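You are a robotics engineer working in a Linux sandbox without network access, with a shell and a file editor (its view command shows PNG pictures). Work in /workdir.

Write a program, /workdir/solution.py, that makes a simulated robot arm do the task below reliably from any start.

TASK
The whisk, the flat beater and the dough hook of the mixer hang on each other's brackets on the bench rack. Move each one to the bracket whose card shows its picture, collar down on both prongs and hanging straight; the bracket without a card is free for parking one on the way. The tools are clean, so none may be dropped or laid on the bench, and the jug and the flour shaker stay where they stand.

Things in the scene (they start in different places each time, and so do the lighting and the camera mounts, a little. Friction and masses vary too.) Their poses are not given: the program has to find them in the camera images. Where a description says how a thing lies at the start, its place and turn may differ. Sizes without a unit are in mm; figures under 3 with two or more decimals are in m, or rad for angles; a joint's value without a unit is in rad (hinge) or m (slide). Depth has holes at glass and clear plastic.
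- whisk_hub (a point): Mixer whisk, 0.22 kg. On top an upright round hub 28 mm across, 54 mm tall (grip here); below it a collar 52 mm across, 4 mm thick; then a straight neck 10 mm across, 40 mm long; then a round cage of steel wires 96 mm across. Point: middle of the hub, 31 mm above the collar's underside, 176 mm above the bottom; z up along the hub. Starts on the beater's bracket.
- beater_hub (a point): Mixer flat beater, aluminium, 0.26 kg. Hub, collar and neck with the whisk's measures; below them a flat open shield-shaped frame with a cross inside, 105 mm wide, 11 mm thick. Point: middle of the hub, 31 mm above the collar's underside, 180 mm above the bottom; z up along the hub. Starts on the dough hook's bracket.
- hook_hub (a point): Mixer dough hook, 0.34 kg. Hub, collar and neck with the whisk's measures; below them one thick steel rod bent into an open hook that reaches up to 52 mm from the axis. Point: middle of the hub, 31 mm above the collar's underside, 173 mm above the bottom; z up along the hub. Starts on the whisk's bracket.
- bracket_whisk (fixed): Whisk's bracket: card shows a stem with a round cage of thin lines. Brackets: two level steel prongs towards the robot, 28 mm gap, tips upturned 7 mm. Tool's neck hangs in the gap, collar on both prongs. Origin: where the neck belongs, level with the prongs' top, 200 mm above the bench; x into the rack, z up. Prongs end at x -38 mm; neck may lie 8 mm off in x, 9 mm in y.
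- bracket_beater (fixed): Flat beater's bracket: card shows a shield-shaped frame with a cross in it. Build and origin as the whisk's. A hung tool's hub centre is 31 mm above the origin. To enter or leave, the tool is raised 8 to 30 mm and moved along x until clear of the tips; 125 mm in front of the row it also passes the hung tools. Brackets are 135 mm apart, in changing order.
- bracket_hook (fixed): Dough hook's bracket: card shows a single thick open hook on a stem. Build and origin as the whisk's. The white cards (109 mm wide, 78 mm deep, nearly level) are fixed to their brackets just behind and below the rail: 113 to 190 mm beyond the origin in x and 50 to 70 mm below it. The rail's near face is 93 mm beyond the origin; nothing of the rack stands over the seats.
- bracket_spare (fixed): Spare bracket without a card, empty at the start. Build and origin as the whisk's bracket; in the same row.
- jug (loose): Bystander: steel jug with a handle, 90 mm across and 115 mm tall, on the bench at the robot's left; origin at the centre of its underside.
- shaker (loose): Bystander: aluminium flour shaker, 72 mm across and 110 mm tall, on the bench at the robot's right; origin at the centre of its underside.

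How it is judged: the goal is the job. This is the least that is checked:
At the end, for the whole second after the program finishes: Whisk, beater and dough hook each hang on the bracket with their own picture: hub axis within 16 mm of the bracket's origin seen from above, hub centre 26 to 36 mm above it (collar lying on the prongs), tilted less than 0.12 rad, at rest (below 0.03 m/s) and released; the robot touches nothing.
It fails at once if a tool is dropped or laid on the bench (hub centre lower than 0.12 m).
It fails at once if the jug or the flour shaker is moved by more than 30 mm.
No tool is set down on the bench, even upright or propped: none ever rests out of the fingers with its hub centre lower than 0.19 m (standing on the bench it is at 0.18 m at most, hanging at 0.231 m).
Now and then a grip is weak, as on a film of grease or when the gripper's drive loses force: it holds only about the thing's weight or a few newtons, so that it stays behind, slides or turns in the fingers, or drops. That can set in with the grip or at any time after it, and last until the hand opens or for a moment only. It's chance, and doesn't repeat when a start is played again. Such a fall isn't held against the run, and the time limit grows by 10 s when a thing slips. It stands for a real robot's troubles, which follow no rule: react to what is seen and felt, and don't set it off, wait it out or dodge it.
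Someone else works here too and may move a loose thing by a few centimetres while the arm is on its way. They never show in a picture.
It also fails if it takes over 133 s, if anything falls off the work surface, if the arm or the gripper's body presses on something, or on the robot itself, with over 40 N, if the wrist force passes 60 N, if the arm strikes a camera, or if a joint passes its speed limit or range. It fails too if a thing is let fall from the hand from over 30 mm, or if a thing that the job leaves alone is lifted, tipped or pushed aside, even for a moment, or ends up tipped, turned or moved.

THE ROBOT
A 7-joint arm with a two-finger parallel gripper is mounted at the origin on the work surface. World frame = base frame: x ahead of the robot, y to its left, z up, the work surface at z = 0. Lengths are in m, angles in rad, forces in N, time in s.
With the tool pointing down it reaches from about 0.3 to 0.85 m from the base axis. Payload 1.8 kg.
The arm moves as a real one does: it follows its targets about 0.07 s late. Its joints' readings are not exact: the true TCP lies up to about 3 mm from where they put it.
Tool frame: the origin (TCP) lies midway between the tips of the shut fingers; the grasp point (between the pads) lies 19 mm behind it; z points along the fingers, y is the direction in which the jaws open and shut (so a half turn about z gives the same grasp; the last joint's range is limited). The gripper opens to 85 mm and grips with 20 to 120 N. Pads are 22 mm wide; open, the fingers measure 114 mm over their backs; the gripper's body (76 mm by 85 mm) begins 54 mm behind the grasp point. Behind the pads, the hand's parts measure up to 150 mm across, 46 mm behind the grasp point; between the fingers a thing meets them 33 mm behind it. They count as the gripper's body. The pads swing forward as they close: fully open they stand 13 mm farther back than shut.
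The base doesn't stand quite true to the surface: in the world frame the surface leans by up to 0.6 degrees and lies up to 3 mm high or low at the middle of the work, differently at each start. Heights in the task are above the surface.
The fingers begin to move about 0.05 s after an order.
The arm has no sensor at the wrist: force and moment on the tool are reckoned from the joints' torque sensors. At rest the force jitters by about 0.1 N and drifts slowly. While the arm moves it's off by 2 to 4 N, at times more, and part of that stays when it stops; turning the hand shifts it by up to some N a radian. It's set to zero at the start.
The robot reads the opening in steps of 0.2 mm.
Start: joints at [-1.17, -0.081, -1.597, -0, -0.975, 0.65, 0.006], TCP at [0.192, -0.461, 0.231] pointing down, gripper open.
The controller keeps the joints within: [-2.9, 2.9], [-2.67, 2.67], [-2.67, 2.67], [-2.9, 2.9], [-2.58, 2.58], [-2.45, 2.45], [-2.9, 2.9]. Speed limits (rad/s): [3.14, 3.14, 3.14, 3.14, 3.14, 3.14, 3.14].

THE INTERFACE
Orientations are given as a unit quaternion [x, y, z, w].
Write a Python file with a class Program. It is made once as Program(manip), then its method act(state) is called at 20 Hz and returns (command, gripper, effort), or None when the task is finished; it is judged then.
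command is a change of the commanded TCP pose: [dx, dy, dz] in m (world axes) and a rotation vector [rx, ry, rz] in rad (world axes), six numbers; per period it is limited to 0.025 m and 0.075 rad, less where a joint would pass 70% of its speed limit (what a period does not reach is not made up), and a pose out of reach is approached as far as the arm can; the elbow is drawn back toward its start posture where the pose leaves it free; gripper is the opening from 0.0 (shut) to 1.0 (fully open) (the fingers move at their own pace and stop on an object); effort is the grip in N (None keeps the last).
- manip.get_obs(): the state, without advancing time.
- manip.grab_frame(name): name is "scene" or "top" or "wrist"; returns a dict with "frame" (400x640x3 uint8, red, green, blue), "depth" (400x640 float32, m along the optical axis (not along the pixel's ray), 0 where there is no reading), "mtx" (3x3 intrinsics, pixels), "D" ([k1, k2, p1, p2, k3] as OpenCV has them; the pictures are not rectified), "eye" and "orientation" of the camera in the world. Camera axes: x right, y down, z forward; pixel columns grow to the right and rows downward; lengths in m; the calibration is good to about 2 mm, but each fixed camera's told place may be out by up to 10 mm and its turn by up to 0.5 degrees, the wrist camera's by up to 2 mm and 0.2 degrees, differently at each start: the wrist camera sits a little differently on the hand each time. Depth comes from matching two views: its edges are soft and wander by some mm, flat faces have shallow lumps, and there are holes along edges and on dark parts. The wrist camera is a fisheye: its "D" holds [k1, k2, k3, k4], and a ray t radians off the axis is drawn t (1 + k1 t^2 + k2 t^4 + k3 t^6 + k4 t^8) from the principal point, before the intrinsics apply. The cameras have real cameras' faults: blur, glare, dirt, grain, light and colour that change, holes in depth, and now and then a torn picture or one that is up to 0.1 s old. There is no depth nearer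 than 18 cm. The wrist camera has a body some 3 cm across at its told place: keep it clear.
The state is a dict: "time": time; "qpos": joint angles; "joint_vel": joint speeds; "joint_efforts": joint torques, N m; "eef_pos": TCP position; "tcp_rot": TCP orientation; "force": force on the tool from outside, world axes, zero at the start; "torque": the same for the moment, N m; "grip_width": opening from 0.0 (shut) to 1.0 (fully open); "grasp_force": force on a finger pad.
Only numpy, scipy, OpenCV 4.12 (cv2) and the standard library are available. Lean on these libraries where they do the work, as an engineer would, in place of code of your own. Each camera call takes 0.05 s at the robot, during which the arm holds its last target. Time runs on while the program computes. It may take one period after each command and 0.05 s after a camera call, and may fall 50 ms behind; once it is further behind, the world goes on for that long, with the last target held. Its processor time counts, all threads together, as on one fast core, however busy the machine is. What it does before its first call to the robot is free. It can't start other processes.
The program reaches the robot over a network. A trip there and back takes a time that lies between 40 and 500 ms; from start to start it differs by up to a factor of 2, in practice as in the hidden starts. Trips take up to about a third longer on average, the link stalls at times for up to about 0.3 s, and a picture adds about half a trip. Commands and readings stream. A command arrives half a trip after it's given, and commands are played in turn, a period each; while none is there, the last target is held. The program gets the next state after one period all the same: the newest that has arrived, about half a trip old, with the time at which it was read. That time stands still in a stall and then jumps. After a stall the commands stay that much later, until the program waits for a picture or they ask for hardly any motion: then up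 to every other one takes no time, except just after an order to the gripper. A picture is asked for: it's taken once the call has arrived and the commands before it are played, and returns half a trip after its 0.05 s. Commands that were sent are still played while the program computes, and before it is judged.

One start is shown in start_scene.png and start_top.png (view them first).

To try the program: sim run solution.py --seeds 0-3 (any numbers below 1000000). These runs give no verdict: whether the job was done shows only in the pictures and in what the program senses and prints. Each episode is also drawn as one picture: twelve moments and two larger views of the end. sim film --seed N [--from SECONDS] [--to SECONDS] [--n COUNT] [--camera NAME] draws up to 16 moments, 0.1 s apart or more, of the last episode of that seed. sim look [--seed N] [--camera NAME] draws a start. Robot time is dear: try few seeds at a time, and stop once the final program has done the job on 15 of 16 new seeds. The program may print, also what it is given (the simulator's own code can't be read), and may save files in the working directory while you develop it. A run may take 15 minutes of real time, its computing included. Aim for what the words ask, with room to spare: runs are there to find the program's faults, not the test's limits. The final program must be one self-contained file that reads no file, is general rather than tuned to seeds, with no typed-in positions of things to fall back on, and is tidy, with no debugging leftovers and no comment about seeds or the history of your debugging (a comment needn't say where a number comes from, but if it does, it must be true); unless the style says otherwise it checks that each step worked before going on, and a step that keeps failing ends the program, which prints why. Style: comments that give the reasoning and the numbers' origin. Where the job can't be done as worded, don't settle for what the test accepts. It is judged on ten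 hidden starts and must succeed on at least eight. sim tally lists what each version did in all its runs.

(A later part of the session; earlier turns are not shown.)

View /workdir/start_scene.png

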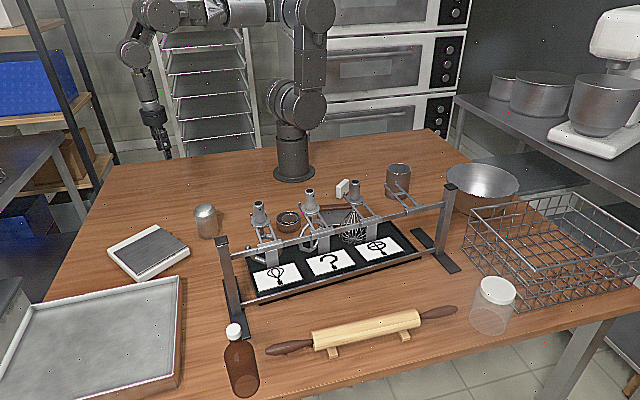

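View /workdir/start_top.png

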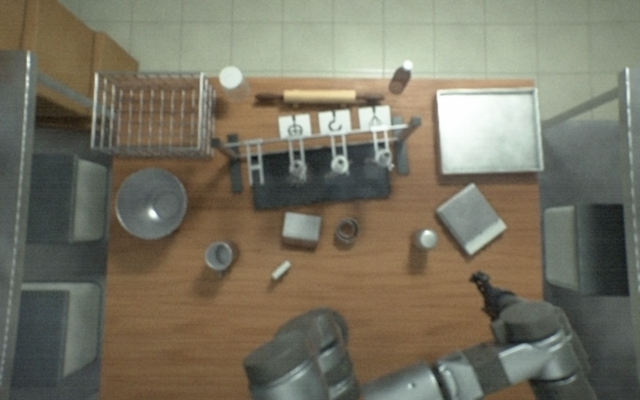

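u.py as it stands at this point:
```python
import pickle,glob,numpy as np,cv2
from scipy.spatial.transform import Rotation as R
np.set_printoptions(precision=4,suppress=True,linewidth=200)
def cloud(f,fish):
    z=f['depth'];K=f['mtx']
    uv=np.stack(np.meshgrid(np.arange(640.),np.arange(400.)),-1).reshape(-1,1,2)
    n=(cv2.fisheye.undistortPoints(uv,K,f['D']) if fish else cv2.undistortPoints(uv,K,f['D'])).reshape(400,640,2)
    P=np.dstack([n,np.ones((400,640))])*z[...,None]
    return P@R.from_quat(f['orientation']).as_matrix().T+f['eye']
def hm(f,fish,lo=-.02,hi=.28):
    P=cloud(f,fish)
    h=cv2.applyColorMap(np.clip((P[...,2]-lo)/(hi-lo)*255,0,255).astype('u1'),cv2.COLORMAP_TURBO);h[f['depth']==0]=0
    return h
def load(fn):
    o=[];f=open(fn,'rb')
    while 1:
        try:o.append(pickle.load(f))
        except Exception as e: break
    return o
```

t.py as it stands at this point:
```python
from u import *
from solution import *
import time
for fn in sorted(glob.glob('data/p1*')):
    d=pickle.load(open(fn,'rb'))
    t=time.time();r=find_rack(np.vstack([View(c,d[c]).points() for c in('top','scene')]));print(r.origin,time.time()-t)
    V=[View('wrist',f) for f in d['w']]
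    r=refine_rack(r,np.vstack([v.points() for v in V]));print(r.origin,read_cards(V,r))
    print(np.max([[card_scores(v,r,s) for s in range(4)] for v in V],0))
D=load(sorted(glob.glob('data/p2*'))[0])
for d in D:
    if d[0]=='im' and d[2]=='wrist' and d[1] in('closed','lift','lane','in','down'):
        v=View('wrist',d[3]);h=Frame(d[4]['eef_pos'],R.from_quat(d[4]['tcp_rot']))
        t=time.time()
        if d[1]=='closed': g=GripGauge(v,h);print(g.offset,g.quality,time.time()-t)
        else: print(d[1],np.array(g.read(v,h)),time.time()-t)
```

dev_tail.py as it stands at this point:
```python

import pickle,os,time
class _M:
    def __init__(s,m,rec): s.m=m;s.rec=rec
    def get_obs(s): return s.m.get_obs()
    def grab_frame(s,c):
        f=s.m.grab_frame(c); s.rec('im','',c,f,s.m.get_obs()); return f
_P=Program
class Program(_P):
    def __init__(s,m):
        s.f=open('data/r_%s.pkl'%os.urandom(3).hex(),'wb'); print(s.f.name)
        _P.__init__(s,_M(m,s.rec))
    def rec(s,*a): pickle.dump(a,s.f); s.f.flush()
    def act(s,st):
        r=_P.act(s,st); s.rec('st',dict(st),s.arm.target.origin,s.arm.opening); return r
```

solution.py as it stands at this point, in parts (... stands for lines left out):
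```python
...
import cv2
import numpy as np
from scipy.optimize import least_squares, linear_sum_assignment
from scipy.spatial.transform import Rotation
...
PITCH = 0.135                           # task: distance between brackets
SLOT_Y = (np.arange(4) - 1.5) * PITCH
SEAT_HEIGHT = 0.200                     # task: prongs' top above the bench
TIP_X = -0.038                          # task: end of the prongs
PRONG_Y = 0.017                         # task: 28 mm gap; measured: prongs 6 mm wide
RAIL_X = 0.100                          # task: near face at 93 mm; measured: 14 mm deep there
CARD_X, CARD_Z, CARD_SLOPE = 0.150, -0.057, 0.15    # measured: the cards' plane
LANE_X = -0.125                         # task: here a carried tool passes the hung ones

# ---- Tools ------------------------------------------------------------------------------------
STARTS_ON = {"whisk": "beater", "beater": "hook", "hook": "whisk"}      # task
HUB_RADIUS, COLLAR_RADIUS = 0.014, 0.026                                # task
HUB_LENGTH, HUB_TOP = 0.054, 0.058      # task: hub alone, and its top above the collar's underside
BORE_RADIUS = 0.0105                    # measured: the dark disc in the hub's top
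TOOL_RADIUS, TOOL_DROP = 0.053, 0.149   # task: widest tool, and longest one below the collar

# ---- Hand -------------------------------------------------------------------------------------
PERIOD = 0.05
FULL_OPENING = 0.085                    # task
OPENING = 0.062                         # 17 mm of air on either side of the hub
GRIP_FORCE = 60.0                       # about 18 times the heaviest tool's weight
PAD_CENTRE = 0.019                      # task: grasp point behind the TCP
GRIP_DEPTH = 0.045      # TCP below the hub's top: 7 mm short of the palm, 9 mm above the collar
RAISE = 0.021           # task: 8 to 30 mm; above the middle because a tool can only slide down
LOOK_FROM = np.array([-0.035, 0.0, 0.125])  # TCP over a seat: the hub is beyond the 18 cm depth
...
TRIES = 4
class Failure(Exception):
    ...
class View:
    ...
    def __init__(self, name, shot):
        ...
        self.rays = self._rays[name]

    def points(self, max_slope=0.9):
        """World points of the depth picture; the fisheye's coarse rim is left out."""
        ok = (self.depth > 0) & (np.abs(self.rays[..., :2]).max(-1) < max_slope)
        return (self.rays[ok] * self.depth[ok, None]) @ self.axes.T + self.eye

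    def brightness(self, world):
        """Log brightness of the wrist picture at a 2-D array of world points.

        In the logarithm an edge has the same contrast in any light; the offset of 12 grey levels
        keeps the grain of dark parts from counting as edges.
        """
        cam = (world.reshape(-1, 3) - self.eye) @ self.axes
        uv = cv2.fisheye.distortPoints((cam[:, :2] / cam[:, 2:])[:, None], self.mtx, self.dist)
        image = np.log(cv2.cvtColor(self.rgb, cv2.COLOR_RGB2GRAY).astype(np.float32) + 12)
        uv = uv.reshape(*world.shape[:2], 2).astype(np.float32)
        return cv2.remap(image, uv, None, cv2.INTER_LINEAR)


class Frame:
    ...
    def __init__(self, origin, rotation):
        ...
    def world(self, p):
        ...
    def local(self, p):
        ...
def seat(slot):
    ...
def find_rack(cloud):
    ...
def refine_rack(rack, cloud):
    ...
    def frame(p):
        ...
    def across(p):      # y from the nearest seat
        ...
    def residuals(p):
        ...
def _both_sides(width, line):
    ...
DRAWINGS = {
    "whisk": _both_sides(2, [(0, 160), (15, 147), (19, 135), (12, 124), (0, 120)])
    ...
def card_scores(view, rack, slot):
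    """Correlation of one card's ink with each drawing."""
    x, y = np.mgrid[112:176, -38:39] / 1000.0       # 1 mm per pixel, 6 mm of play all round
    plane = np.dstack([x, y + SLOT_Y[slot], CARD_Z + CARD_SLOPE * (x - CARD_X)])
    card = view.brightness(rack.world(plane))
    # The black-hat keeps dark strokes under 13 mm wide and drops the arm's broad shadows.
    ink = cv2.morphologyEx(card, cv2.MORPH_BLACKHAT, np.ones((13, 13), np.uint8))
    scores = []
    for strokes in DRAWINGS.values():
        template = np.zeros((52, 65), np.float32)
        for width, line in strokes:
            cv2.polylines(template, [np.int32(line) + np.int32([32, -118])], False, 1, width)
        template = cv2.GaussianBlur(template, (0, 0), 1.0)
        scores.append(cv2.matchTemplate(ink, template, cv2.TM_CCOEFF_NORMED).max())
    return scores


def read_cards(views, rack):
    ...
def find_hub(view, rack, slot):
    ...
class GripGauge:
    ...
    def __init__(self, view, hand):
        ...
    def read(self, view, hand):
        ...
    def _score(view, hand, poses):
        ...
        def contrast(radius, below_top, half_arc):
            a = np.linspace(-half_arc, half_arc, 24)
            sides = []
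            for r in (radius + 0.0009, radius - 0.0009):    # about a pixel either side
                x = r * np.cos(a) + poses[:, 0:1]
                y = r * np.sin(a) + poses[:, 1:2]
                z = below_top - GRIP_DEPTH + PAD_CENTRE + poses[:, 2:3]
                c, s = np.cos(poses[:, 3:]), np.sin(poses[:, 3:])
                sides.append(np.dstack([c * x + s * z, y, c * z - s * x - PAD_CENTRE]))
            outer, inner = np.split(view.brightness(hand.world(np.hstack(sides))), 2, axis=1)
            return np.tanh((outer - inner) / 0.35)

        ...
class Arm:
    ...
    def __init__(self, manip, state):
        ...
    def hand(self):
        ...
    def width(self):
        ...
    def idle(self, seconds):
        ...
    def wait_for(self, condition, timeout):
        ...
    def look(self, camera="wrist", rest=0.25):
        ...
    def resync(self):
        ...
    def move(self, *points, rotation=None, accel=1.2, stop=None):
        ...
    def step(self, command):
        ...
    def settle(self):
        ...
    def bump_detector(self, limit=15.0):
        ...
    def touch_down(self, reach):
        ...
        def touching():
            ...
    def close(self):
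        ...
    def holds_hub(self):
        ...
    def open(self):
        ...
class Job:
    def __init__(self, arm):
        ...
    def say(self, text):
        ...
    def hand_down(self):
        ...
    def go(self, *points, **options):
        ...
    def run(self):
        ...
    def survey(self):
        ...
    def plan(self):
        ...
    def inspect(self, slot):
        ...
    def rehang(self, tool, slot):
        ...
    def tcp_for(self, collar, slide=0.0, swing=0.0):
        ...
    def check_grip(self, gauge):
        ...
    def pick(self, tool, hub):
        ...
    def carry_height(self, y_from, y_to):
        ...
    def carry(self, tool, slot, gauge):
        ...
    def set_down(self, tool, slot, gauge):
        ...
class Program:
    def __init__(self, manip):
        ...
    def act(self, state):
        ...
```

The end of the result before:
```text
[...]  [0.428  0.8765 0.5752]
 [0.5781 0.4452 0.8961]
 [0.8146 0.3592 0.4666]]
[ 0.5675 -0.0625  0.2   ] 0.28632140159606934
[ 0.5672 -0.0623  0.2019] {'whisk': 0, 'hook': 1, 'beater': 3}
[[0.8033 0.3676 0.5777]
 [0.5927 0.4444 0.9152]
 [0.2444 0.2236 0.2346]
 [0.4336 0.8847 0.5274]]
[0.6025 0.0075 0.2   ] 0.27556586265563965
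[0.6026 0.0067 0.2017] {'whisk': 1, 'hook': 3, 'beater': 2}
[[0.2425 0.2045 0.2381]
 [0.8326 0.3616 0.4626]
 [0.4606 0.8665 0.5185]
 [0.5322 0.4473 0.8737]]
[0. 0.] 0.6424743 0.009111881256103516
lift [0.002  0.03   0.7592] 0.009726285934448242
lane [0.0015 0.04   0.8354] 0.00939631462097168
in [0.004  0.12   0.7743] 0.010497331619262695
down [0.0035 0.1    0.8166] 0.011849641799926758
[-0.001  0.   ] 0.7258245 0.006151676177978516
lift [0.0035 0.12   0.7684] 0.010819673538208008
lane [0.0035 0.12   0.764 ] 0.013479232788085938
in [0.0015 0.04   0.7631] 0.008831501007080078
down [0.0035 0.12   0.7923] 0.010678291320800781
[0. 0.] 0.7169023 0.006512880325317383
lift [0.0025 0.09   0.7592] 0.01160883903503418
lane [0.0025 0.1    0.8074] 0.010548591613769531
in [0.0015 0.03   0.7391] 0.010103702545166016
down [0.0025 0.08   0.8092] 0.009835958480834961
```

```bash
cd /workdir; cat > t.py <<'E'
from u import *
from solution import *
D=load(sorted(glob.glob('data/p2*'))[0])
o=[]
for d in D:
    if d[0]=='im' and d[2]=='wrist' and d[1] in('closed','lane'):
        v=View('wrist',d[3]);h=Frame(d[4]['eef_pos'],R.from_quat(d[4]['tcp_rot']))
        im=cv2.resize(v.rgb[190:280,295:375,::-1],None,fx=8,fy=8,interpolation=2)
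        a=np.linspace(-np.pi,np.pi,60)
        for r,z in((.0105,-.045),(.014,-.045),(.026,.009),(.026,.013),(.014,.009)):
            c=(h.world(np.c_[r*np.cos(a),r*np.sin(a),z+0*a])-v.eye)@v.axes
            uv=cv2.fisheye.distortPoints((c[:,:2]/c[:,2:])[:,None],v.mtx,v.dist)[:,0]
            for p in (uv-[295,190]+.5)*8: cv2.circle(im,tuple(p.astype(int).tolist()),2,(0,0,255),-1)
        o.append(im)
cv2.imwrite('z.png',np.vstack([np.hstack(o[::2]),np.hstack(o[1::2])]))
E
python3 t.py
```

View /workdir/z.png

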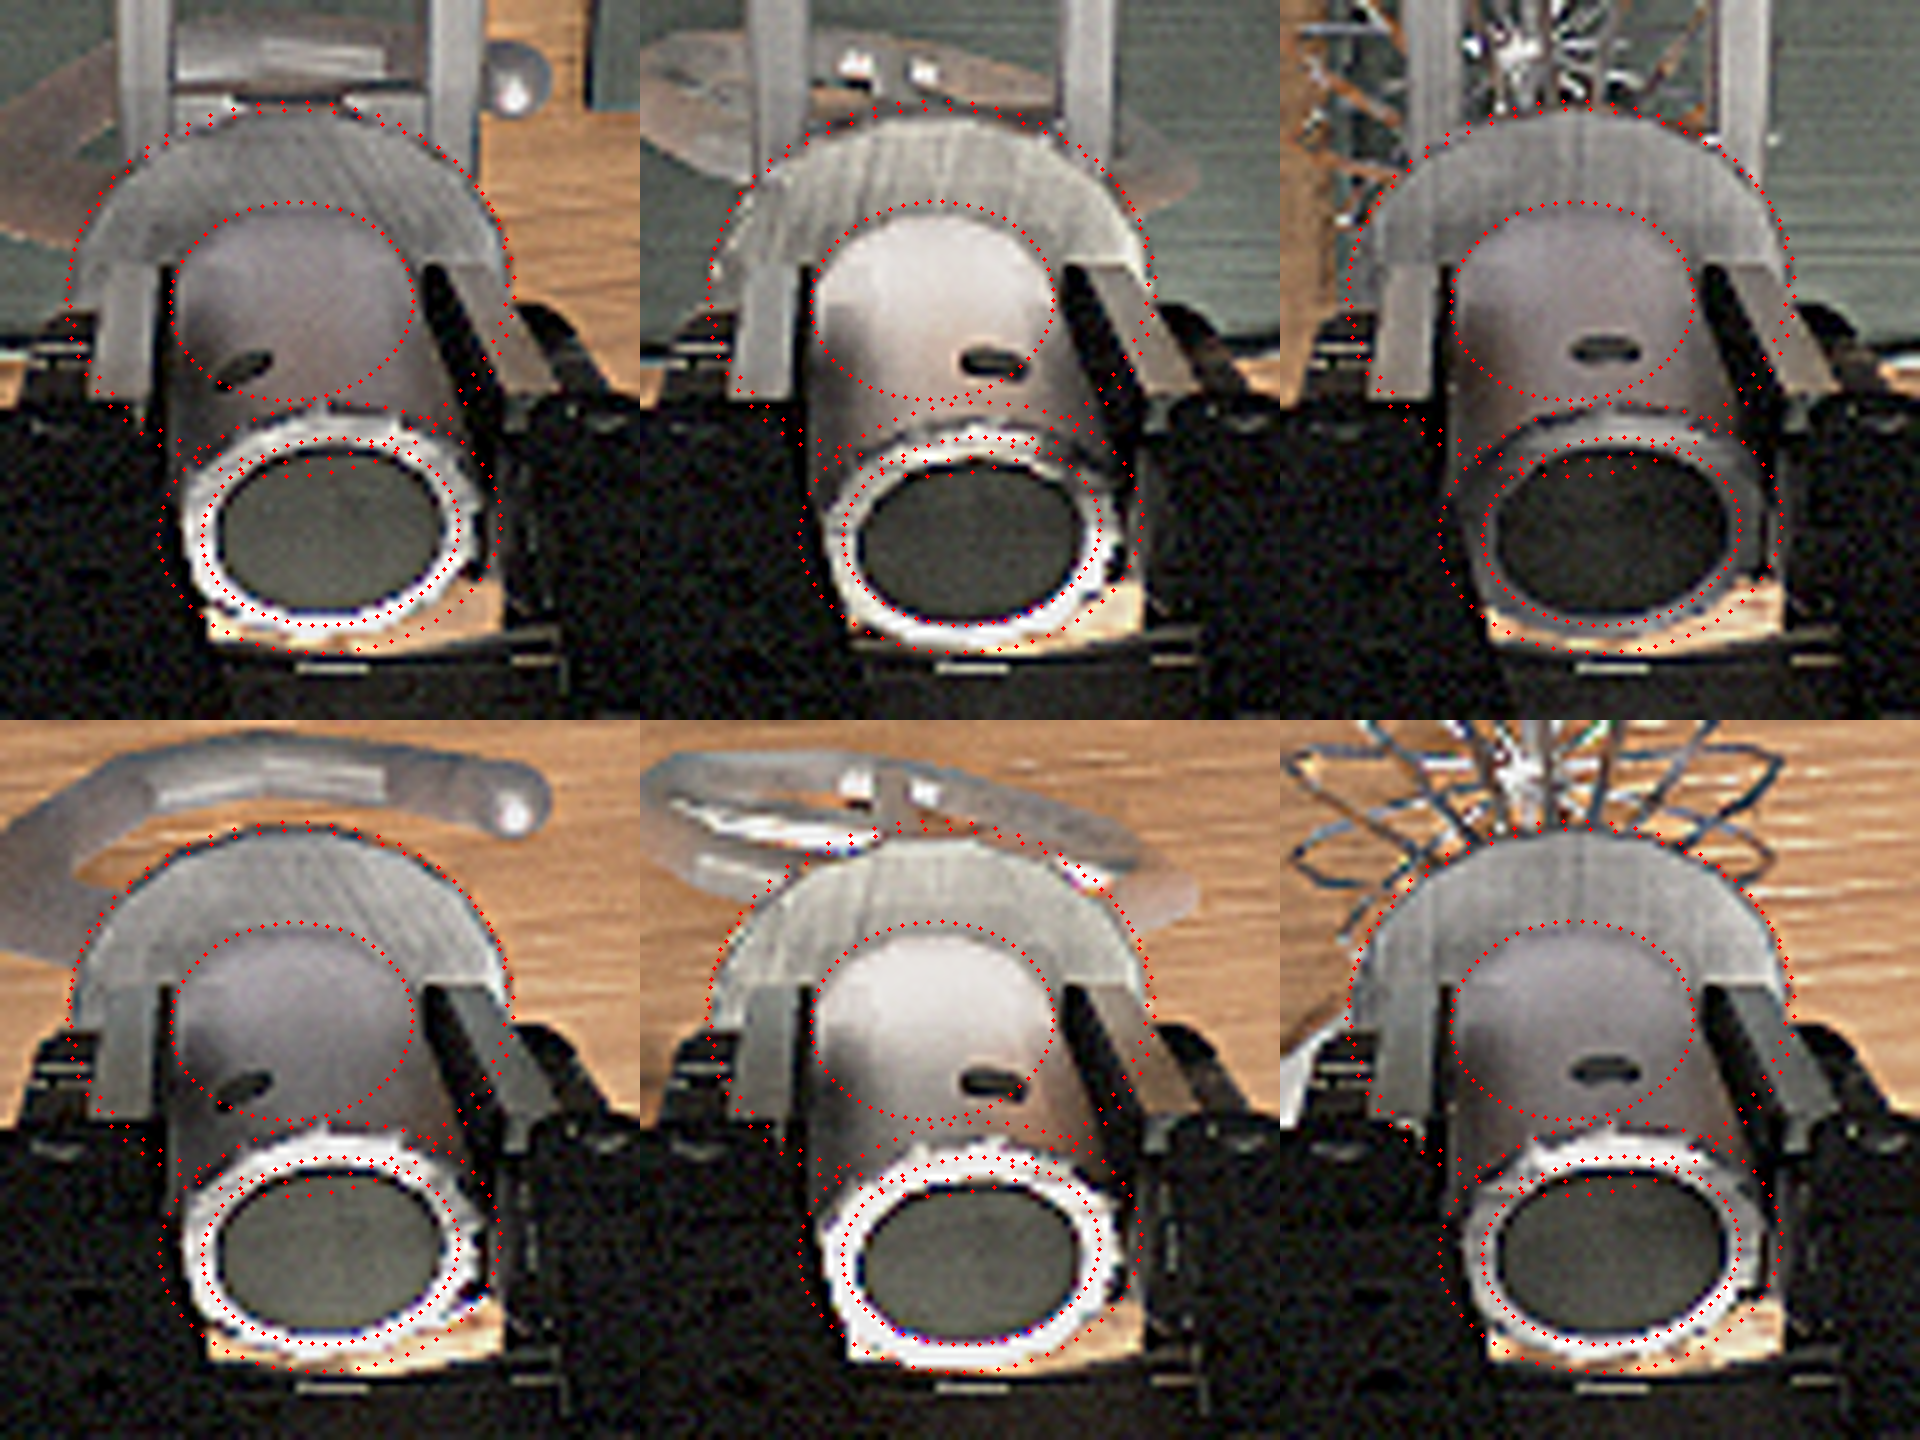

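```bash
cd /workdir; python3 - <<'E'
s=open('solution.py').read()
s=s.replace('''BORE_RADIUS = 0.0105                    # measured: the dark disc in the hub's top''','''BORE_RADIUS, RIM_RADIUS = 0.0092, 0.0123    # measured: dark disc and bright ring on the hub's top''')
s=s.replace('''    def brightness(self, world):
        """Log brightness of''','''    def colours(self, world):
        """Log colours of''')
s=s.replace('''        image = np.log(cv2.cvtColor(self.rgb, cv2.COLOR_RGB2GRAY).astype(np.float32) + 12)
''','')
s=s.replace("return cv2.remap(image, uv, None, cv2.INTER_LINEAR)","return np.log(cv2.remap(self.rgb, uv, None, cv2.INTER_LINEAR) + np.float32(12))")
s=s.replace("view.brightness(rack.world(plane))","view.colours(rack.world(plane)).mean(-1)")
s=s.replace("view.brightness(hand","view.colours(hand")
a=s.index("            return np.tanh((outer - inner)");b=s.index("# ====",a)
s=s[:a]+'''            return outer - inner

        # The bore is always darker than the rim; the other edges may go either way, and steel on
        # wood differs in colour more than in brightness. tanh keeps a glint from ruling the sum.
        bore = np.tanh(contrast(BORE_RADIUS, 0.0, 3.0).mean(-1) / 0.8)
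        rim = np.tanh(np.abs(contrast(RIM_RADIUS, 0.0, 3.0)).max(-1) / 0.8)
        collar = np.tanh(np.abs(contrast(COLLAR_RADIUS - 0.0005, HUB_LENGTH, 1.0)).max(-1) / 0.3)
        return 0.5 * bore.mean(1) + 0.2 * rim.mean(1) + 0.3 * collar.mean(1)


'''+s[b:]
open('solution.py','w').write(s)
E
cat > t.py <<'E'
from u import *
from solution import *
import time
D=load(sorted(glob.glob('data/p2*'))[0])
for d in D:
    if d[0]=='im' and d[2]=='wrist' and d[1] in('closed','lift','lane','in','down'):
        v=View('wrist',d[3]);h=Frame(d[4]['eef_pos'],R.from_quat(d[4]['tcp_rot']))
        t=time.time()
        if d[1]=='closed': g=GripGauge(v,h);print(g.offset,g.quality,time.time()-t)
        else: print(d[1],np.array(g.read(v,h)),time.time()-t)
E
python3 t.py; cat solution.py dev_tail.py > dev.py; sim run dev.py --seeds 6-9
```

```text
[0.0005 0.    ] 0.74951565 0.009302854537963867
lift [-0.001  -0.02    0.8012] 0.010235309600830078
lane [-0.001  -0.02    0.8396] 0.010747432708740234
in [-0.0015 -0.03    0.827 ] 0.010141372680664062
down [-0.001  -0.02    0.7879] 0.01038503646850586
[-0.001  -0.0005] 0.8333126 0.007296085357666016
lift [-0.0005 -0.01    0.7928] 0.009417533874511719
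lane [-0.001  -0.02    0.8365] 0.010663032531738281
in [ 0.     -0.01    0.8217] 0.011625051498413086
down [ 0.     -0.      0.8312] 0.01157236099243164
[0. 0.] 0.7335549 0.00726008415222168
lift [ 0.     -0.01    0.7509] 0.010234355926513672
lane [-0.0005 -0.01    0.8305] 0.010553836822509766
in [-0.0005 -0.02    0.8149] 0.010614633560180664
down [-0.0005 -0.02    0.7832] 0.00994420051574707
seed 6: ran (57.02 s, 0.53 s of it while the program computed)
  peaks (forces smoothed over 0.04 s; joint_speed as a share of its limit): {'wrist_N': 13.01, 'joint_speed': 0.28}
  printed:
    data/r_1cdd81.pkl
       5.8 s  rack at [ 0.581 -0.01   0.204], cards on slots {'whisk': 1, 'hook': 3, 'beater': 2}
      10.2 s    gauge -2.5 mm -0.04 rad match 0.70 of 0.66
      10.2 s    height 0.047
      13.2 s    gauge -2.0 mm -0.02 rad match 0.67 of 0.66
      14.9 s    gauge -2.0 mm -0.03 rad match 0.75 of 0.66
      18.1 s  whisk hangs on slot 0, off by [ 1.6 -0.9  1.7] mm
      23.1 s    gauge -1.0 mm -0.04 rad match 0.78 of 0.74
      23.1 s    height 0.043
      25.7 s    gauge -1.5 mm -0.04 rad match 0.85 of 0.74
      27.4 s    gauge -1.0 mm -0.03 rad match 0.81 of 0.74
      30.5 s  beater hangs on slot 2, off by [ 0.1 -0.6  1.1] mm
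      34.7 s    gauge -0.5 mm -0.00 rad match 0.69 of 0.67
      34.7 s    height 0.043
      37.7 s    gauge -2.0 mm -0.03 rad match 0.77 of 0.67
      39.4 s    gauge -2.0 mm -0.04 rad match 0.79 of 0.67
      42.4 s  hook hangs on slot 3, off by [ 0.7 -0.5  0.9] mm
      47.4 s    gauge -1.5 mm -0.04 rad match 0.76 of 0.71
      47.4 s    height 0.021
      49.6 s    gauge -2.0 mm -0.04 rad match 0.82 of 0.71
      51.4 s    gauge -3.0 mm -0.08 rad match 0.71 of 0.71
      55.7 s  whisk hangs on slot 1, off by [ 2.1 -0.8  1.4] mm
      55.7 s  done: every tool hangs at its own card
seed 7: ran (55.35 s, 0.55 s of it while the program computed)
  peaks (forces smoothed over 0.04 s; joint_speed as a share of its limit): {'wrist_N': 7.39, 'joint_speed': 0.29}
  printed:
    data/r_f00113.pkl
       5.6 s  rack at [ 0.523 -0.035  0.203], cards on slots {'whisk': 0, 'hook': 1, 'beater': 3}
       9.8 s    gauge 0.0 mm 0.03 rad match 0.53 of 0.54
       9.8 s    height 0.021
      11.9 s    gauge 0.0 mm 0.02 rad match 0.56 of 0.54
      13.7 s    gauge -0.5 mm 0.01 rad match 0.60 of 0.54
      17.0 s  whisk hangs on slot 2, off by [0.9 0.4 0.8] mm
      21.0 s    gauge 0.0 mm 0.02 rad match 0.69 of 0.68
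      21.0 s    height 0.021
      23.5 s    gauge -1.0 mm -0.00 rad match 0.76 of 0.68
      25.3 s    gauge 0.0 mm 0.01 rad match 0.78 of 0.68
      28.6 s  beater hangs on slot 3, off by [-0.5  0.7  0.9] mm
      33.5 s    gauge 1.0 mm 0.03 rad match 0.50 of 0.57
      33.5 s    height 0.071
      36.3 s    gauge 0.5 mm 0.02 rad match 0.55 of 0.57
      38.0 s    gauge 0.0 mm 0.01 rad match 0.57 of 0.57
      41.3 s  hook hangs on slot 1, off by [-0.5 -0.3  0.7] mm
      45.8 s    gauge 0.5 mm 0.01 rad match 0.63 of 0.61
      45.8 s    height 0.072
      49.1 s    gauge -0.5 mm 0.01 rad match 0.64 of 0.61
      50.8 s    gauge 0.5 mm 0.02 rad match 0.59 of 0.61
      54.0 s  whisk hangs on slot 0, off by [-0.4  0.4  0.7] mm
      54.0 s  done: every tool hangs at its own card
seed 8: ran (53.31 s, 0.5 s of it while the program computed)
  peaks (forces smoothed over 0.04 s; joint_speed as a share of its limit): {'wrist_N': 5.66, 'joint_speed': 0.33}
  printed:
    data/r_065c70.pkl
       5.6 s  rack at [0.551 0.031 0.201], cards on slots {'whisk': 0, 'hook': 1, 'beater': 2}
       9.7 s    gauge 0.5 mm 0.01 rad match 0.60 of 0.63
       9.7 s    height 0.076
      12.5 s    gauge -1.0 mm -0.03 rad match 0.59 of 0.63
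      14.2 s    gauge 0.0 mm -0.00 rad match 0.68 of 0.63
      17.4 s  whisk hangs on slot 3, off by [1.  1.1 1.4] mm
      21.7 s    gauge 0.0 mm -0.00 rad match 0.73 of 0.69
      21.7 s    height 0.021
      23.8 s    gauge 0.0 mm 0.02 rad match 0.69 of 0.69
      25.5 s    gauge -1.0 mm -0.02 rad match 0.72 of 0.69
      28.4 s  beater hangs on slot 2, off by [0.9 0.9 1.2] mm
      32.7 s    gauge -0.5 mm -0.02 rad match 0.75 of 0.75
      32.7 s    height 0.021
      34.7 s    gauge -0.5 mm -0.00 rad match 0.76 of 0.75
      36.5 s    gauge -0.5 mm -0.01 rad match 0.77 of 0.75
      39.5 s  hook hangs on slot 1, off by [1.1 0.2 1.4] mm
      43.7 s    gauge -0.5 mm -0.02 rad match 0.74 of 0.58
      43.7 s    height 0.076
      47.3 s    gauge 0.0 mm -0.02 rad match 0.80 of 0.58
      49.0 s    gauge -0.5 mm -0.04 rad match 0.77 of 0.58
      52.0 s  whisk hangs on slot 0, off by [1.8 0.4 1.3] mm
      52.0 s  done: every tool hangs at its own card
seed 9: ran (64.0 s, 0.38 s of it while the program computed)
  peaks (forces smoothed over 0.04 s; joint_speed as a share of its limit): {'wrist_N': 7.43, 'joint_speed': 0.27}
  printed:
    data/r_b942d0.pkl
       6.2 s  rack at [0.643 0.049 0.199], cards on slots {'hook': 0, 'whisk': 1, 'beater': 2}
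      10.4 s    gauge 6.5 mm 0.01 rad match 0.40 of 0.57
      10.4 s  the whisk slipped as it was raised
      10.7 s    gauge 5.5 mm 0.02 rad match 0.36 of 0.57
      16.9 s    gauge 0.5 mm -0.01 rad match 0.55 of 0.51
      16.9 s    height 0.082
      19.9 s    gauge 0.0 mm -0.02 rad match 0.63 of 0.51
      21.7 s    gauge 0.0 mm -0.02 rad match 0.59 of 0.51
      24.9 s  whisk hangs on slot 3, off by [ 0.  -1.1  1.7] mm
      30.0 s    gauge 0.5 mm -0.02 rad match 0.61 of 0.57
      30.0 s    height 0.055
      33.2 s    gauge -0.5 mm -0.01 rad match 0.60 of 0.57
      34.9 s    gauge 0.0 mm -0.02 rad match 0.58 of 0.57
      37.9 s  beater hangs on slot 2, off by [ 0.4 -0.9  1.4] mm
      42.1 s    gauge 0.0 mm -0.02 rad match 0.41 of 0.36
      42.1 s    height 0.021
      44.3 s    gauge 0.0 mm -0.02 rad match 0.41 of 0.36
      46.1 s    gauge 0.5 mm -0.01 rad match 0.38 of 0.36
      49.4 s  hook hangs on slot 0, off by [-0.6 -0.6  1.8] mm
      54.5 s    gauge 0.5 mm -0.03 rad match 0.58 of 0.56
      54.5 s    height 0.083
      57.9 s    gauge 0.0 mm -0.01 rad match 0.59 of 0.56
      59.6 s    gauge 0.0 mm -0.02 rad match 0.45 of 0.56
      62.6 s  whisk hangs on slot 1, off by [ 0.7 -1.   1.8] mm
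      62.6 s  done: every tool hangs at its own card
seed 6 drawn, picture: /workdir/pics/film_10_6.png
seed 7 drawn, picture: /workdir/pics/film_10_7.png
seed 8 drawn, picture: /workdir/pics/film_10_8.png
seed 9 drawn, picture: /workdir/pics/film_10_9.png
4 run
```

```bash
cd /workdir; cat > v.py <<'E'
from u import *
import sys
D=load('data/r_%s.pkl'%sys.argv[1]);t0,t1=float(sys.argv[2]),float(sys.argv[3])
o=[]
for d in D:
    if d[0]=='st' and t0<=d[1]['time']<=t1:
        s=d[1];print('%.2f'%s['time'],(s['eef_pos']*1000).round(1),((d[2]-s['eef_pos'])*1000).round(1),s['force'].round(1),s['torque'].round(2),'w %.1f f %.1f'%(s['grip_width']*85,s['grasp_force']),d[3])
    if d[0]=='im' and d[2]=='wrist' and t0<=d[4]['time']<=t1:
        im=cv2.resize(d[3]['frame'][150:300,255:405,::-1],None,fx=3,fy=3,interpolation=2);cv2.putText(im,'%.1f'%d[4]['time'],(5,20),0,.7,(0,255,255),2);o.append(im)
while len(o)%4:o.append(o[0]*0)
cv2.imwrite('z.png',np.vstack([np.hstack(o[i:i+4]) for i in range(0,len(o),4)]))
E
python3 v.py b942d0 8.3 12.5;python3 v.py b942d0 8.3 22 >/dev/null
```

View /workdir/z.png

```text
8.30 [642.9 120.8 237.3] [ -1.7   0.9 -23.6] [-1.7  2.5 -1.2] [-0.08 -0.05 -0.09] w 61.9 f 0.0 0.062
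8.35 [641.4 120.5 226.6] [ -0.2   1.2 -12.9] [-2.6  1.6 -1.2] [-0.04 -0.05 -0.  ] w 61.9 f 0.0 0.062
8.40 [640.7 120.6 218.7] [ 0.5  1.2 -5. ] [-0.6  2.4 -1.5] [-0.04 -0.   -0.13] w 61.9 f 0.0 0.062
8.45 [640.3 120.5 214. ] [ 0.9  1.3 -0.3] [-0.8  2.1 -2.2] [-0.06 -0.06 -0.09] w 61.9 f 0.0 0.062
8.50 [640.5 120.3 212.7] [0.7 1.4 1. ] [-1.6  1.6 -1.2] [-0.02 -0.02 -0.04] w 61.9 f 0.0 0.062
8.55 [641.5 120.5 213.8] [-0.3  1.2 -0.1] [-1.9  1.9 -1.2] [-0.12 -0.17 -0.03] w 61.9 f 0.0 0.062
8.60 [642.3 120.8 214.9] [-1.1  1.  -1.2] [-1.5  3.6 -0.1] [-0.14 -0.17 -0.14] w 61.9 f 0.0 0.0
8.65 [642.  120.7 214.1] [-0.9  1.  -0.4] [-1.9  3.3 -0.9] [-0.14 -0.15 -0.13] w 61.9 f 0.0 0.0
8.70 [641.3 120.5 213.1] [-0.2  1.3  0.6] [-1.4  3.1 -1.5] [-0.11 -0.05 -0.18] w 61.9 f 0.0 0.0
8.75 [641.7 120.6 213.5] [-0.5  1.2  0.2] [-0.9  2.3 -0.9] [-0.09 -0.06 -0.13] w 61.9 f 0.0 0.0
8.80 [642.5 120.8 214.5] [-1.3  1.  -0.8] [-1.3  2.8 -0.6] [-0.12 -0.14 -0.11] w 58.6 f 0.0 0.0
8.85 [642.5 120.8 214.3] [-1.4  1.  -0.6] [-1.   3.  -0.9] [-0.13 -0.14 -0.13] w 51.5 f 0.0 0.0
8.90 [642.  120.6 213.4] [-0.8  1.1  0.3] [-0.4  2.4 -1.5] [-0.12 -0.08 -0.18] w 44.0 f 0.0 0.0
8.95 [641.9 120.7 213.4] [-0.8  1.1  0.3] [-0.7  2.7 -1.9] [-0.14 -0.09 -0.16] w 36.5 f 0.0 0.0
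9.00 [642.5 120.9 214.2] [-1.4  0.8 -0.5] [-0.9  3.7 -1. ] [ 0.04 -0.12 -0.15] w 29.0 f 0.6 0.0
9.05 [642.9 120.9 214.4] [-1.7  0.8 -0.7] [-0.6  2.3 -3.2] [-0.11 -0.23 -0.07] w 26.6 f 59.0 0.0
9.10 [642.9 120.9 214.4] [-1.7  0.9 -0.7] [-1.3  3.1  3.1] [ 0.04 -0.13 -0.07] w 26.6 f 60.0 0.0
9.15 [642.9 120.9 214.4] [-1.7  0.8 -0.6] [-0.8  2.1  3.4] [-0.06 -0.19 -0.07] w 26.6 f 59.9 0.0
9.43 [642.8 120.9 214.2] [-1.6  0.9  0.4] [-0.3  2.5  4.1] [ 0.   -0.32 -0.08] w 26.6 f 59.8 0.0
9.48 [642.6 120.8 213.8] [-1.4  0.9  2.6] [0.5 2.2 2.2] [ 0.   -0.26 -0.08] w 27.1 f 30.6 0.0
9.53 [641.7 120.6 213.2] [-0.5  1.1  5.9] [-0.4  1.4  1.1] [ 0.02 -0.11 -0.06] w 27.3 f 17.3 0.0
9.58 [641.3 120.6 212.6] [-0.1  1.2  9.8] [-0.6  1.8  0.7] [ 0.04 -0.17 -0.04] w 27.5 f 15.8 0.0
9.63 [641.  120.5 212.5] [ 0.2  1.3 13.5] [-0.3  1.7 -0.8] [ 0.01 -0.13 -0.05] w 27.5 f 15.5 0.0
9.68 [640.5 120.4 212.6] [ 0.7  1.4 16.6] [-1.6  1.6 -2.1] [-0.03 -0.02 -0.06] w 27.5 f 15.3 0.0
9.73 [640.4 120.4 213.9] [ 0.8  1.4 18.1] [-1.3  2.3 -3. ] [-0.07 -0.13 -0.08] w 27.5 f 15.3 0.0
9.78 [640.3 120.4 216.8] [ 0.8  1.4 16.9] [-2.   1.9 -3.1] [-0.08 -0.11 -0.05] w 27.5 f 15.3 0.0
9.83 [640.8 120.4 220.6] [ 0.4  1.4 13.9] [-1.8  2.6 -4. ] [-0.18 -0.2  -0.11] w 26.6 f 61.0 0.0
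9.88 [641.3 120.5 224.1] [-0.1  1.3 10.6] [-0.2  1.7 -4. ] [-0.16 -0.19 -0.11] w 26.6 f 61.0 0.0
9.93 [641.6 120.5 227.2] [-0.4  1.3  7.5] [-1.4  2.7 -5.5] [-0.27 -0.35 -0.08] w 26.6 f 61.0 0.0
9.98 [641.5 120.6 229.9] [-0.3  1.2  4.8] [-1.1  3.  -5.6] [-0.28 -0.3  -0.15] w 26.6 f 61.0 0.0
10.03 [641.7 120.6 232.2] [-0.5  1.2  2.5] [-1.5  2.5 -5.5] [-0.28 -0.34 -0.08] w 26.6 f 61.0 0.0
10.08 [642.  120.6 233.5] [-0.8  1.2  1.2] [-1.4  1.9 -4.6] [-0.21 -0.29 -0.05] w 26.6 f 61.0 0.0
10.13 [641.9 120.6 233.8] [-0.7  1.2  0.9] [-1.2  1.8 -4.5] [-0.19 -0.26 -0.05] w 26.6 f 61.0 0.0
10.41 [641.5 120.6 234.4] [-0.3  1.2  0.3] [-1.   2.  -4.5] [-0.18 -0.22 -0.08] w 26.6 f 61.0 0.0
10.46 [641.5 120.6 234.4] [-0.3  1.2  0.2] [-1.   2.2 -4.6] [-0.2  -0.23 -0.1 ] w 26.6 f 61.0 0.0
10.51 [641.5 120.6 234.6] [-0.4  1.2  0. ] [-1.4  2.3 -4.8] [-0.22 -0.26 -0.08] w 26.6 f 61.0 0.0
10.78 [641.4 121.1 234.7] [-0.4  0.5 -0.6] [-1.1  1.9 -4.4] [-0.15 -0.2  -0.07] w 26.6 f 61.0 0.0
10.83 [641.4 121.2 234.6] [-0.7 -0.  -1.8] [-1.2  2.2 -4.2] [-0.16 -0.19 -0.07] w 26.6 f 61.0 0.0
10.88 [641.3 121.1 234.6] [-1.1 -0.6 -3.6] [-1.2  2.2 -4.3] [-0.17 -0.22 -0.09] w 26.6 f 61.0 0.0
10.93 [641.1 121.1 234.5] [-1.4 -1.3 -5.9] [-1.4  2.  -4.2] [-0.16 -0.17 -0.09] w 26.6 f 61.0 0.0
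10.98 [641.1 121.1 234.5] [-2.  -2.2 -8.3] [-0.9  2.1 -4.3] [-0.16 -0.18 -0.11] w 26.6 f 61.0 0.0
11.03 [641.  121.1 234.6] [ -2.5  -3.  -10.7] [-0.9  1.9 -4.5] [-0.18 -0.2  -0.09] w 26.6 f 61.0 0.0
11.08 [641.6 121.2 234.9] [ -3.6  -3.7 -12.9] [-1.9  1.3 -3.5] [-0.13 -0.18  0.02] w 26.6 f 61.1 0.0
11.13 [642.4 121.3 234.2] [ -4.7  -4.2 -13.4] [-2.   2.1 -2.1] [-0.09 -0.26  0.01] w 26.6 f 61.2 0.0
11.18 [641.4 121.1 231.6] [ -3.9  -4.3 -11.4] [-1.8  2.4 -1.3] [-0.05 -0.1  -0.06] w 26.6 f 61.2 0.0
11.23 [639.6 120.7 227.8] [-2.1 -3.9 -7.6] [-0.5  2.5 -1.4] [ 0.04  0.08 -0.13] w 26.6 f 61.2 0.0
11.28 [638.1 119.8 224. ] [-0.6 -2.9 -3.9] [-0.4  2.8 -1.8] [ 0.01  0.1  -0.17] w 26.6 f 61.2 0.0
11.33 [637.3 118.6 221.3] [ 0.3 -1.7 -1.2] [-0.6  3.  -2.3] [-0.07  0.04 -0.21] w 26.6 f 61.2 0.0
11.38 [637.  117.7 220. ] [ 0.6 -0.9  0.1] [-1.1  2.1 -2.6] [-0.05  0.02 -0.12] w 26.6 f 61.2 0.0
11.43 [637.1 117.3 219.8] [ 0.4 -0.5  0.4] [-1.1  2.6 -2.3] [-0.05  0.01 -0.14] w 26.6 f 61.2 0.0
11.48 [637.6 117.  220.2] [-0.  -0.2 -0. ] [-1.   2.3 -2.2] [-0.05 -0.05 -0.11] w 26.6 f 61.2 0.0
11.53 [637.9 116.9 220.5] [-0.4 -0.  -0.6] [-0.9  2.6 -2.6] [-0.11 -0.12 -0.11] w 26.6 f 61.2 0.0
11.58 [637.9 116.6 220.4] [-0.3  0.2 -0.7] [-0.9  2.6 -2.7] [-0.09 -0.09 -0.11] w 26.6 f 61.2 0.0
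11.63 [637.8 116.5 220.1] [-0.2  0.4 -0.7] [-1.   2.2 -3. ] [-0.08 -0.07 -0.1 ] w 26.6 f 61.2 0.0
11.68 [637.8 116.3 220.2] [-0.3  0.5 -1. ] [-1.3  2.4 -3. ] [-0.1  -0.11 -0.1 ] w 26.6 f 61.2 0.0
11.73 [637.8 116.2 220.3] [-0.3  0.6 -1.4] [-1.3  2.3 -3.3] [-0.12 -0.12 -0.08] w 26.6 f 61.2 0.0
11.78 [638.  116.2 220.3] [-0.5  0.6 -1.7] [-1.7  2.2 -3.2] [-0.12 -0.16 -0.07] w 26.6 f 61.2 0.0
11.83 [638.1 116.2 220.1] [-0.6  0.7 -1.7] [-1.5  2.6 -3.2] [-0.12 -0.15 -0.08] w 26.6 f 61.2 0.0
11.88 [638.2 116.1 220.1] [-0.7  0.7 -2. ] [-2.   2.3 -3.3] [-0.11 -0.14 -0.04] w 26.6 f 61.2 0.0
11.93 [638.3 116.1 220. ] [-0.8  0.7 -2.1] [-1.8  1.5 -3.2] [-0.09 -0.15 -0.02] w 26.6 f 61.2 0.0
11.98 [638.3 116.1 219.8] [-0.8  0.7 -2.2] [-1.3  2.  -3.2] [-0.11 -0.15 -0.05] w 26.6 f 61.2 0.0
12.03 [638.3 116.1 219.8] [-0.7  0.7 -2.4] [-1.7  1.7 -2.1] [-0.08 -0.1  -0.03] w 26.6 f 61.5 0.0
12.08 [638.3 116.1 219.7] [-0.8  0.7 -2.6] [-1.8  1.5 -0.3] [-0.13 -0.02 -0.02] w 26.6 f 61.5 0.0
12.13 [638.3 116.1 219.7] [-0.8  0.7 -2.8] [-1.9  2.   0.5] [-0.08  0.02 -0.03] w 26.6 f 61.5 0.0
12.18 [638.4 116.1 219.7] [-0.8  0.7 -2.8] [-1.9  2.   2.4] [-0.13  0.11 -0.06] w 26.6 f 61.6 0.062
12.23 [638.4 116.1 219.7] [-0.8  0.7 -2.8] [-1.9  1.8  2.9] [-0.11  0.16 -0.07] w 26.6 f 61.7 0.062
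12.28 [638.4 116.1 219.7] [-0.9  0.7 -2.8] [-2.   1.9  4.3] [-0.13  0.23 -0.06] w 26.6 f 61.8 0.062
12.33 [638.4 116.1 219.7] [-0.9  0.7 -2.8] [-2.   2.   5.8] [-0.14  0.28 -0.07] w 26.6 f 62.0 0.062
12.38 [638.7 116.1 219.2] [-1.2  0.7 -2.3] [-0.8  1.7 -0.1] [-0.07 -0.12 -0.04] w 30.1 f 0.0 0.062
12.43 [638.4 116.2 217.8] [-0.8  0.7 -0.9] [-1.1  1.1 -0.2] [ 0.02 -0.06  0.03] w 37.2 f 0.0 0.062
12.48 [637.5 115.9 217.2] [ 0.   0.9 -0.3] [-1.9  1.9  0. ] [ 0.    0.07 -0.06] w 44.7 f 0.0 0.062
```

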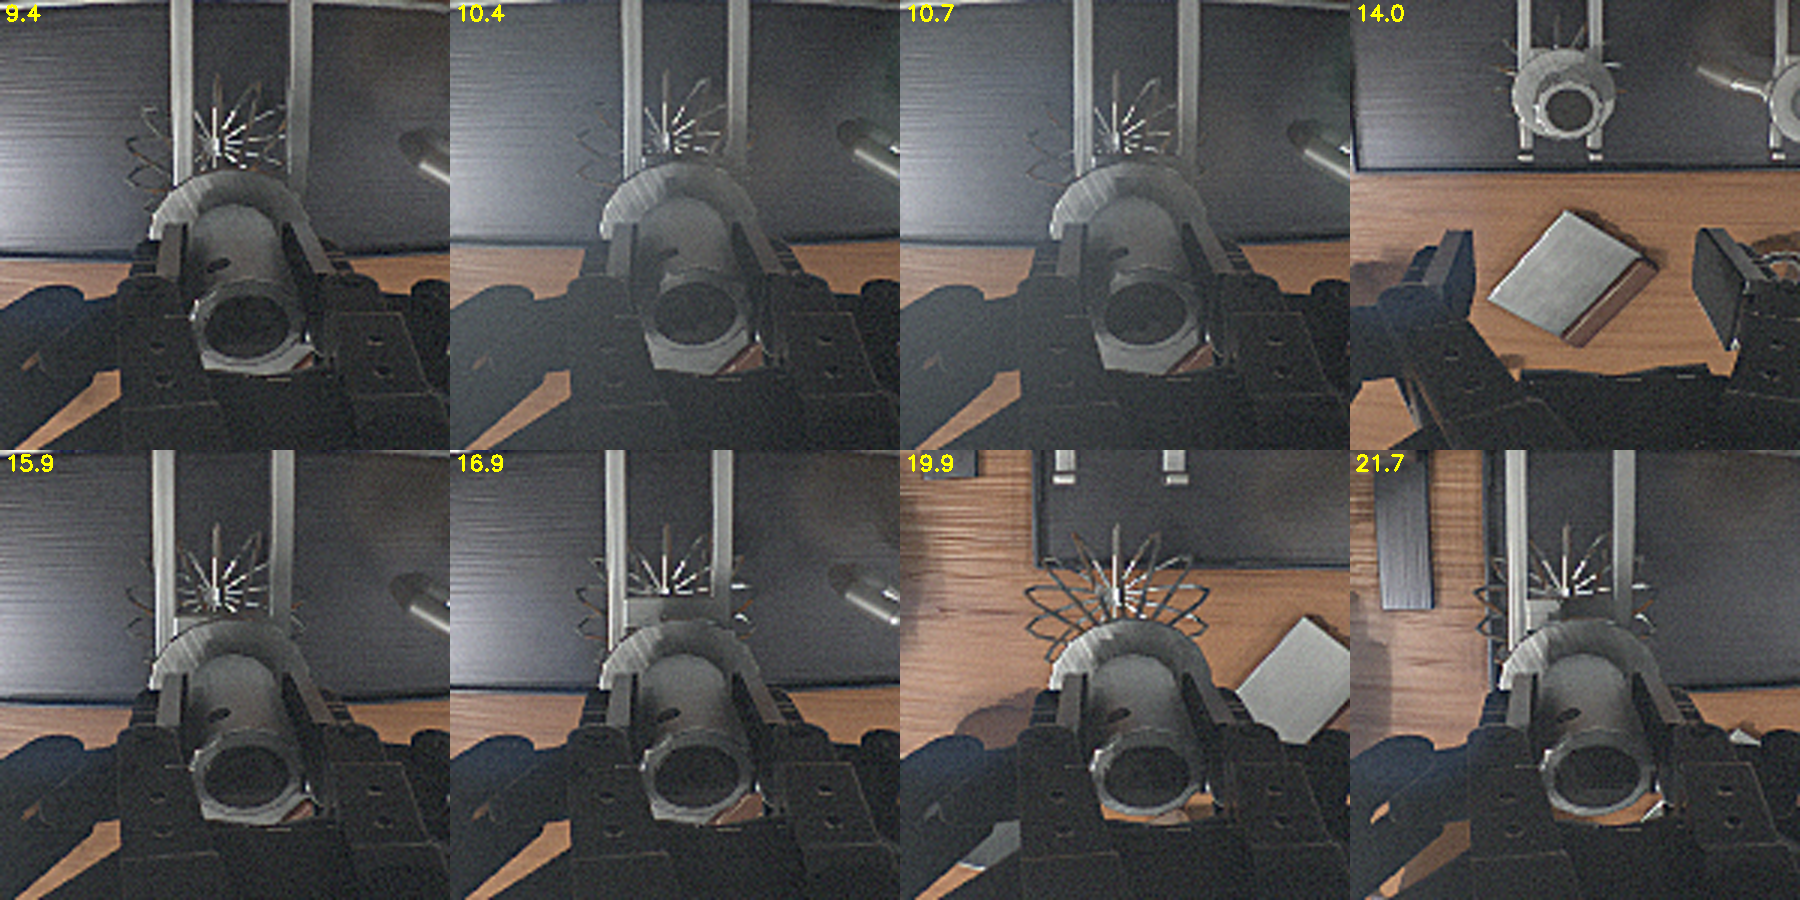

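```bash
cd /workdir; cat > scan.py <<'E'
from u import *
import sys,os
for fn in sorted(glob.glob('data/r_*'),key=os.path.getmtime)[-int(sys.argv[1]):]:
    S=[d for d in load(fn) if d[0]=='st'];held=False;ev=[];n=0
    for d in S:
        s=d[1]
        if d[3]>0: held=False;continue
        if not held and s['grasp_force']>5: held=True;t0=s['time'];n+=1
        if held and s['grasp_force']<50 and s['time']>t0+.1: ev.append((round(s['time'],2),round(s['time']-t0,2),round(s['grasp_force'],1),round(s['grip_width']*85,1)))
    print(fn,n,len(ev),ev[:4],ev[-1:])
E
sim run dev.py --seeds 10-15 | grep -v -e 'drawn' -e height| awk '!/gauge/ || $4>2.5 || $4<-2.5'; python3 scan.py 10
```

```text
seed 10: ran (54.83 s, 0.35 s of it while the program computed)
  peaks (forces smoothed over 0.04 s; joint_speed as a share of its limit): {'wrist_N': 8.44, 'joint_speed': 0.28}
  printed:
    data/r_035634.pkl
       5.5 s  rack at [ 0.576 -0.039  0.2  ], cards on slots {'hook': 0, 'beater': 1, 'whisk': 3}
      16.8 s  hook hangs on slot 2, off by [-0.1  2.   1.5] mm
      28.5 s  whisk hangs on slot 3, off by [0.9 2.2 1.4] mm
      41.3 s  beater hangs on slot 1, off by [-0.5  1.7  1.5] mm
      53.5 s  hook hangs on slot 0, off by [-0.5  1.3  1.8] mm
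      53.5 s  done: every tool hangs at its own card
seed 11: ran (54.06 s, 0.5 s of it while the program computed)
  peaks (forces smoothed over 0.04 s; joint_speed as a share of its limit): {'wrist_N': 7.18, 'joint_speed': 0.3}
  printed:
    data/r_6c5e77.pkl
       5.3 s  rack at [ 0.509 -0.045  0.198], cards on slots {'hook': 3, 'beater': 1, 'whisk': 0}
      18.1 s  hook hangs on slot 2, off by [ 0.3 -0.2  1.3] mm
      29.9 s  whisk hangs on slot 0, off by [ 1.3 -1.   1. ] mm
      42.2 s  beater hangs on slot 1, off by [ 0.7 -1.3  0.9] mm
      52.7 s  hook hangs on slot 3, off by [-0.2  0.1  1.2] mm
      52.7 s  done: every tool hangs at its own card
seed 12: ran (52.83 s, 0.47 s of it while the program computed)
  peaks (forces smoothed over 0.04 s; joint_speed as a share of its limit): {'wrist_N': 6.62, 'joint_speed': 0.29}
  printed:
    data/r_91a364.pkl
       5.9 s  rack at [0.612 0.036 0.205], cards on slots {'beater': 0, 'whisk': 3, 'hook': 2}
      16.7 s  beater hangs on slot 1, off by [0.  1.  0.6] mm
      28.1 s  hook hangs on slot 2, off by [-0.3  1.   0.5] mm
      39.9 s  whisk hangs on slot 3, off by [-0.2  1.5  0.6] mm
      51.5 s  beater hangs on slot 0, off by [-0.   0.4  0.4] mm
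      51.5 s  done: every tool hangs at its own card
seed 13: ran (52.7 s, 0.43 s of it while the program computed)
  peaks (forces smoothed over 0.04 s; joint_speed as a share of its limit): {'wrist_N': 8.03, 'joint_speed': 0.31}
  printed:
    data/r_5d69fe.pkl
       5.6 s  rack at [ 0.58  -0.     0.202], cards on slots {'hook': 0, 'whisk': 1, 'beater': 3}
      16.7 s  whisk hangs on slot 2, off by [ 2.  -1.6  1.4] mm
      28.8 s  beater hangs on slot 3, off by [ 0.4 -1.5  1.2] mm
      40.1 s  hook hangs on slot 0, off by [ 0.8 -1.7  1.4] mm
      51.4 s  whisk hangs on slot 1, off by [ 0.5 -1.1  1.4] mm
      51.4 s  done: every tool hangs at its own card
seed 14: ran (55.34 s, 0.34 s of it while the program computed)
  peaks (forces smoothed over 0.04 s; joint_speed as a share of its limit): {'wrist_N': 6.76, 'joint_speed': 0.26}
  printed:
    data/r_88c500.pkl
       5.9 s  rack at [ 0.635 -0.025  0.202], cards on slots {'whisk': 0, 'hook': 1, 'beater': 3}
      17.3 s  whisk hangs on slot 2, off by [-0.6  0.   1. ] mm
      29.4 s  beater hangs on slot 3, off by [-1.   0.4  0.9] mm
      42.0 s  hook hangs on slot 1, off by [-1.  -0.1  0.9] mm
      54.0 s  whisk hangs on slot 0, off by [-0.9 -0.2  1.3] mm
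      54.0 s  done: every tool hangs at its own card
seed 15: ran (52.8 s, 0.38 s of it while the program computed)
  peaks (forces smoothed over 0.04 s; joint_speed as a share of its limit): {'wrist_N': 6.32, 'joint_speed': 0.33}
  printed:
    data/r_65f130.pkl
       5.5 s  rack at [ 0.556 -0.039  0.2  ], cards on slots {'hook': 1, 'whisk': 3, 'beater': 2}
      17.2 s  hook hangs on slot 0, off by [-0.7  1.4  1.1] mm
      28.5 s  whisk hangs on slot 3, off by [0.7 1.7 1. ] mm
      40.0 s  beater hangs on slot 2, off by [0.4 1.5 0.8] mm
      51.5 s  hook hangs on slot 1, off by [-0.3  1.7  1. ] mm
      51.5 s  done: every tool hangs at its own card
6 run
data/r_065c70.pkl 4 0 [] []
data/r_1cdd81.pkl 4 0 [] []
data/r_f00113.pkl 4 123 [(20.14, 0.34, 44.5, 26.9), (20.19, 0.39, 39.4, 26.9), (20.24, 0.44, 38.6, 26.9), (20.29, 0.49, 38.6, 26.9)] [(26.82, 7.02, 38.7, 26.9)]
data/r_b942d0.pkl 5 7 [(9.48, 0.43, 30.6, 27.1), (9.53, 0.48, 17.3, 27.3), (9.58, 0.53, 15.8, 27.5), (9.63, 0.58, 15.5, 27.5)] [(9.78, 0.73, 15.3, 27.5)]
data/r_5d69fe.pkl 4 0 [] []
data/r_91a364.pkl 4 0 [] []
data/r_6c5e77.pkl 4 0 [] []
data/r_035634.pkl 4 0 [] []
data/r_65f130.pkl 4 0 [] []
data/r_88c500.pkl 4 0 [] []
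```

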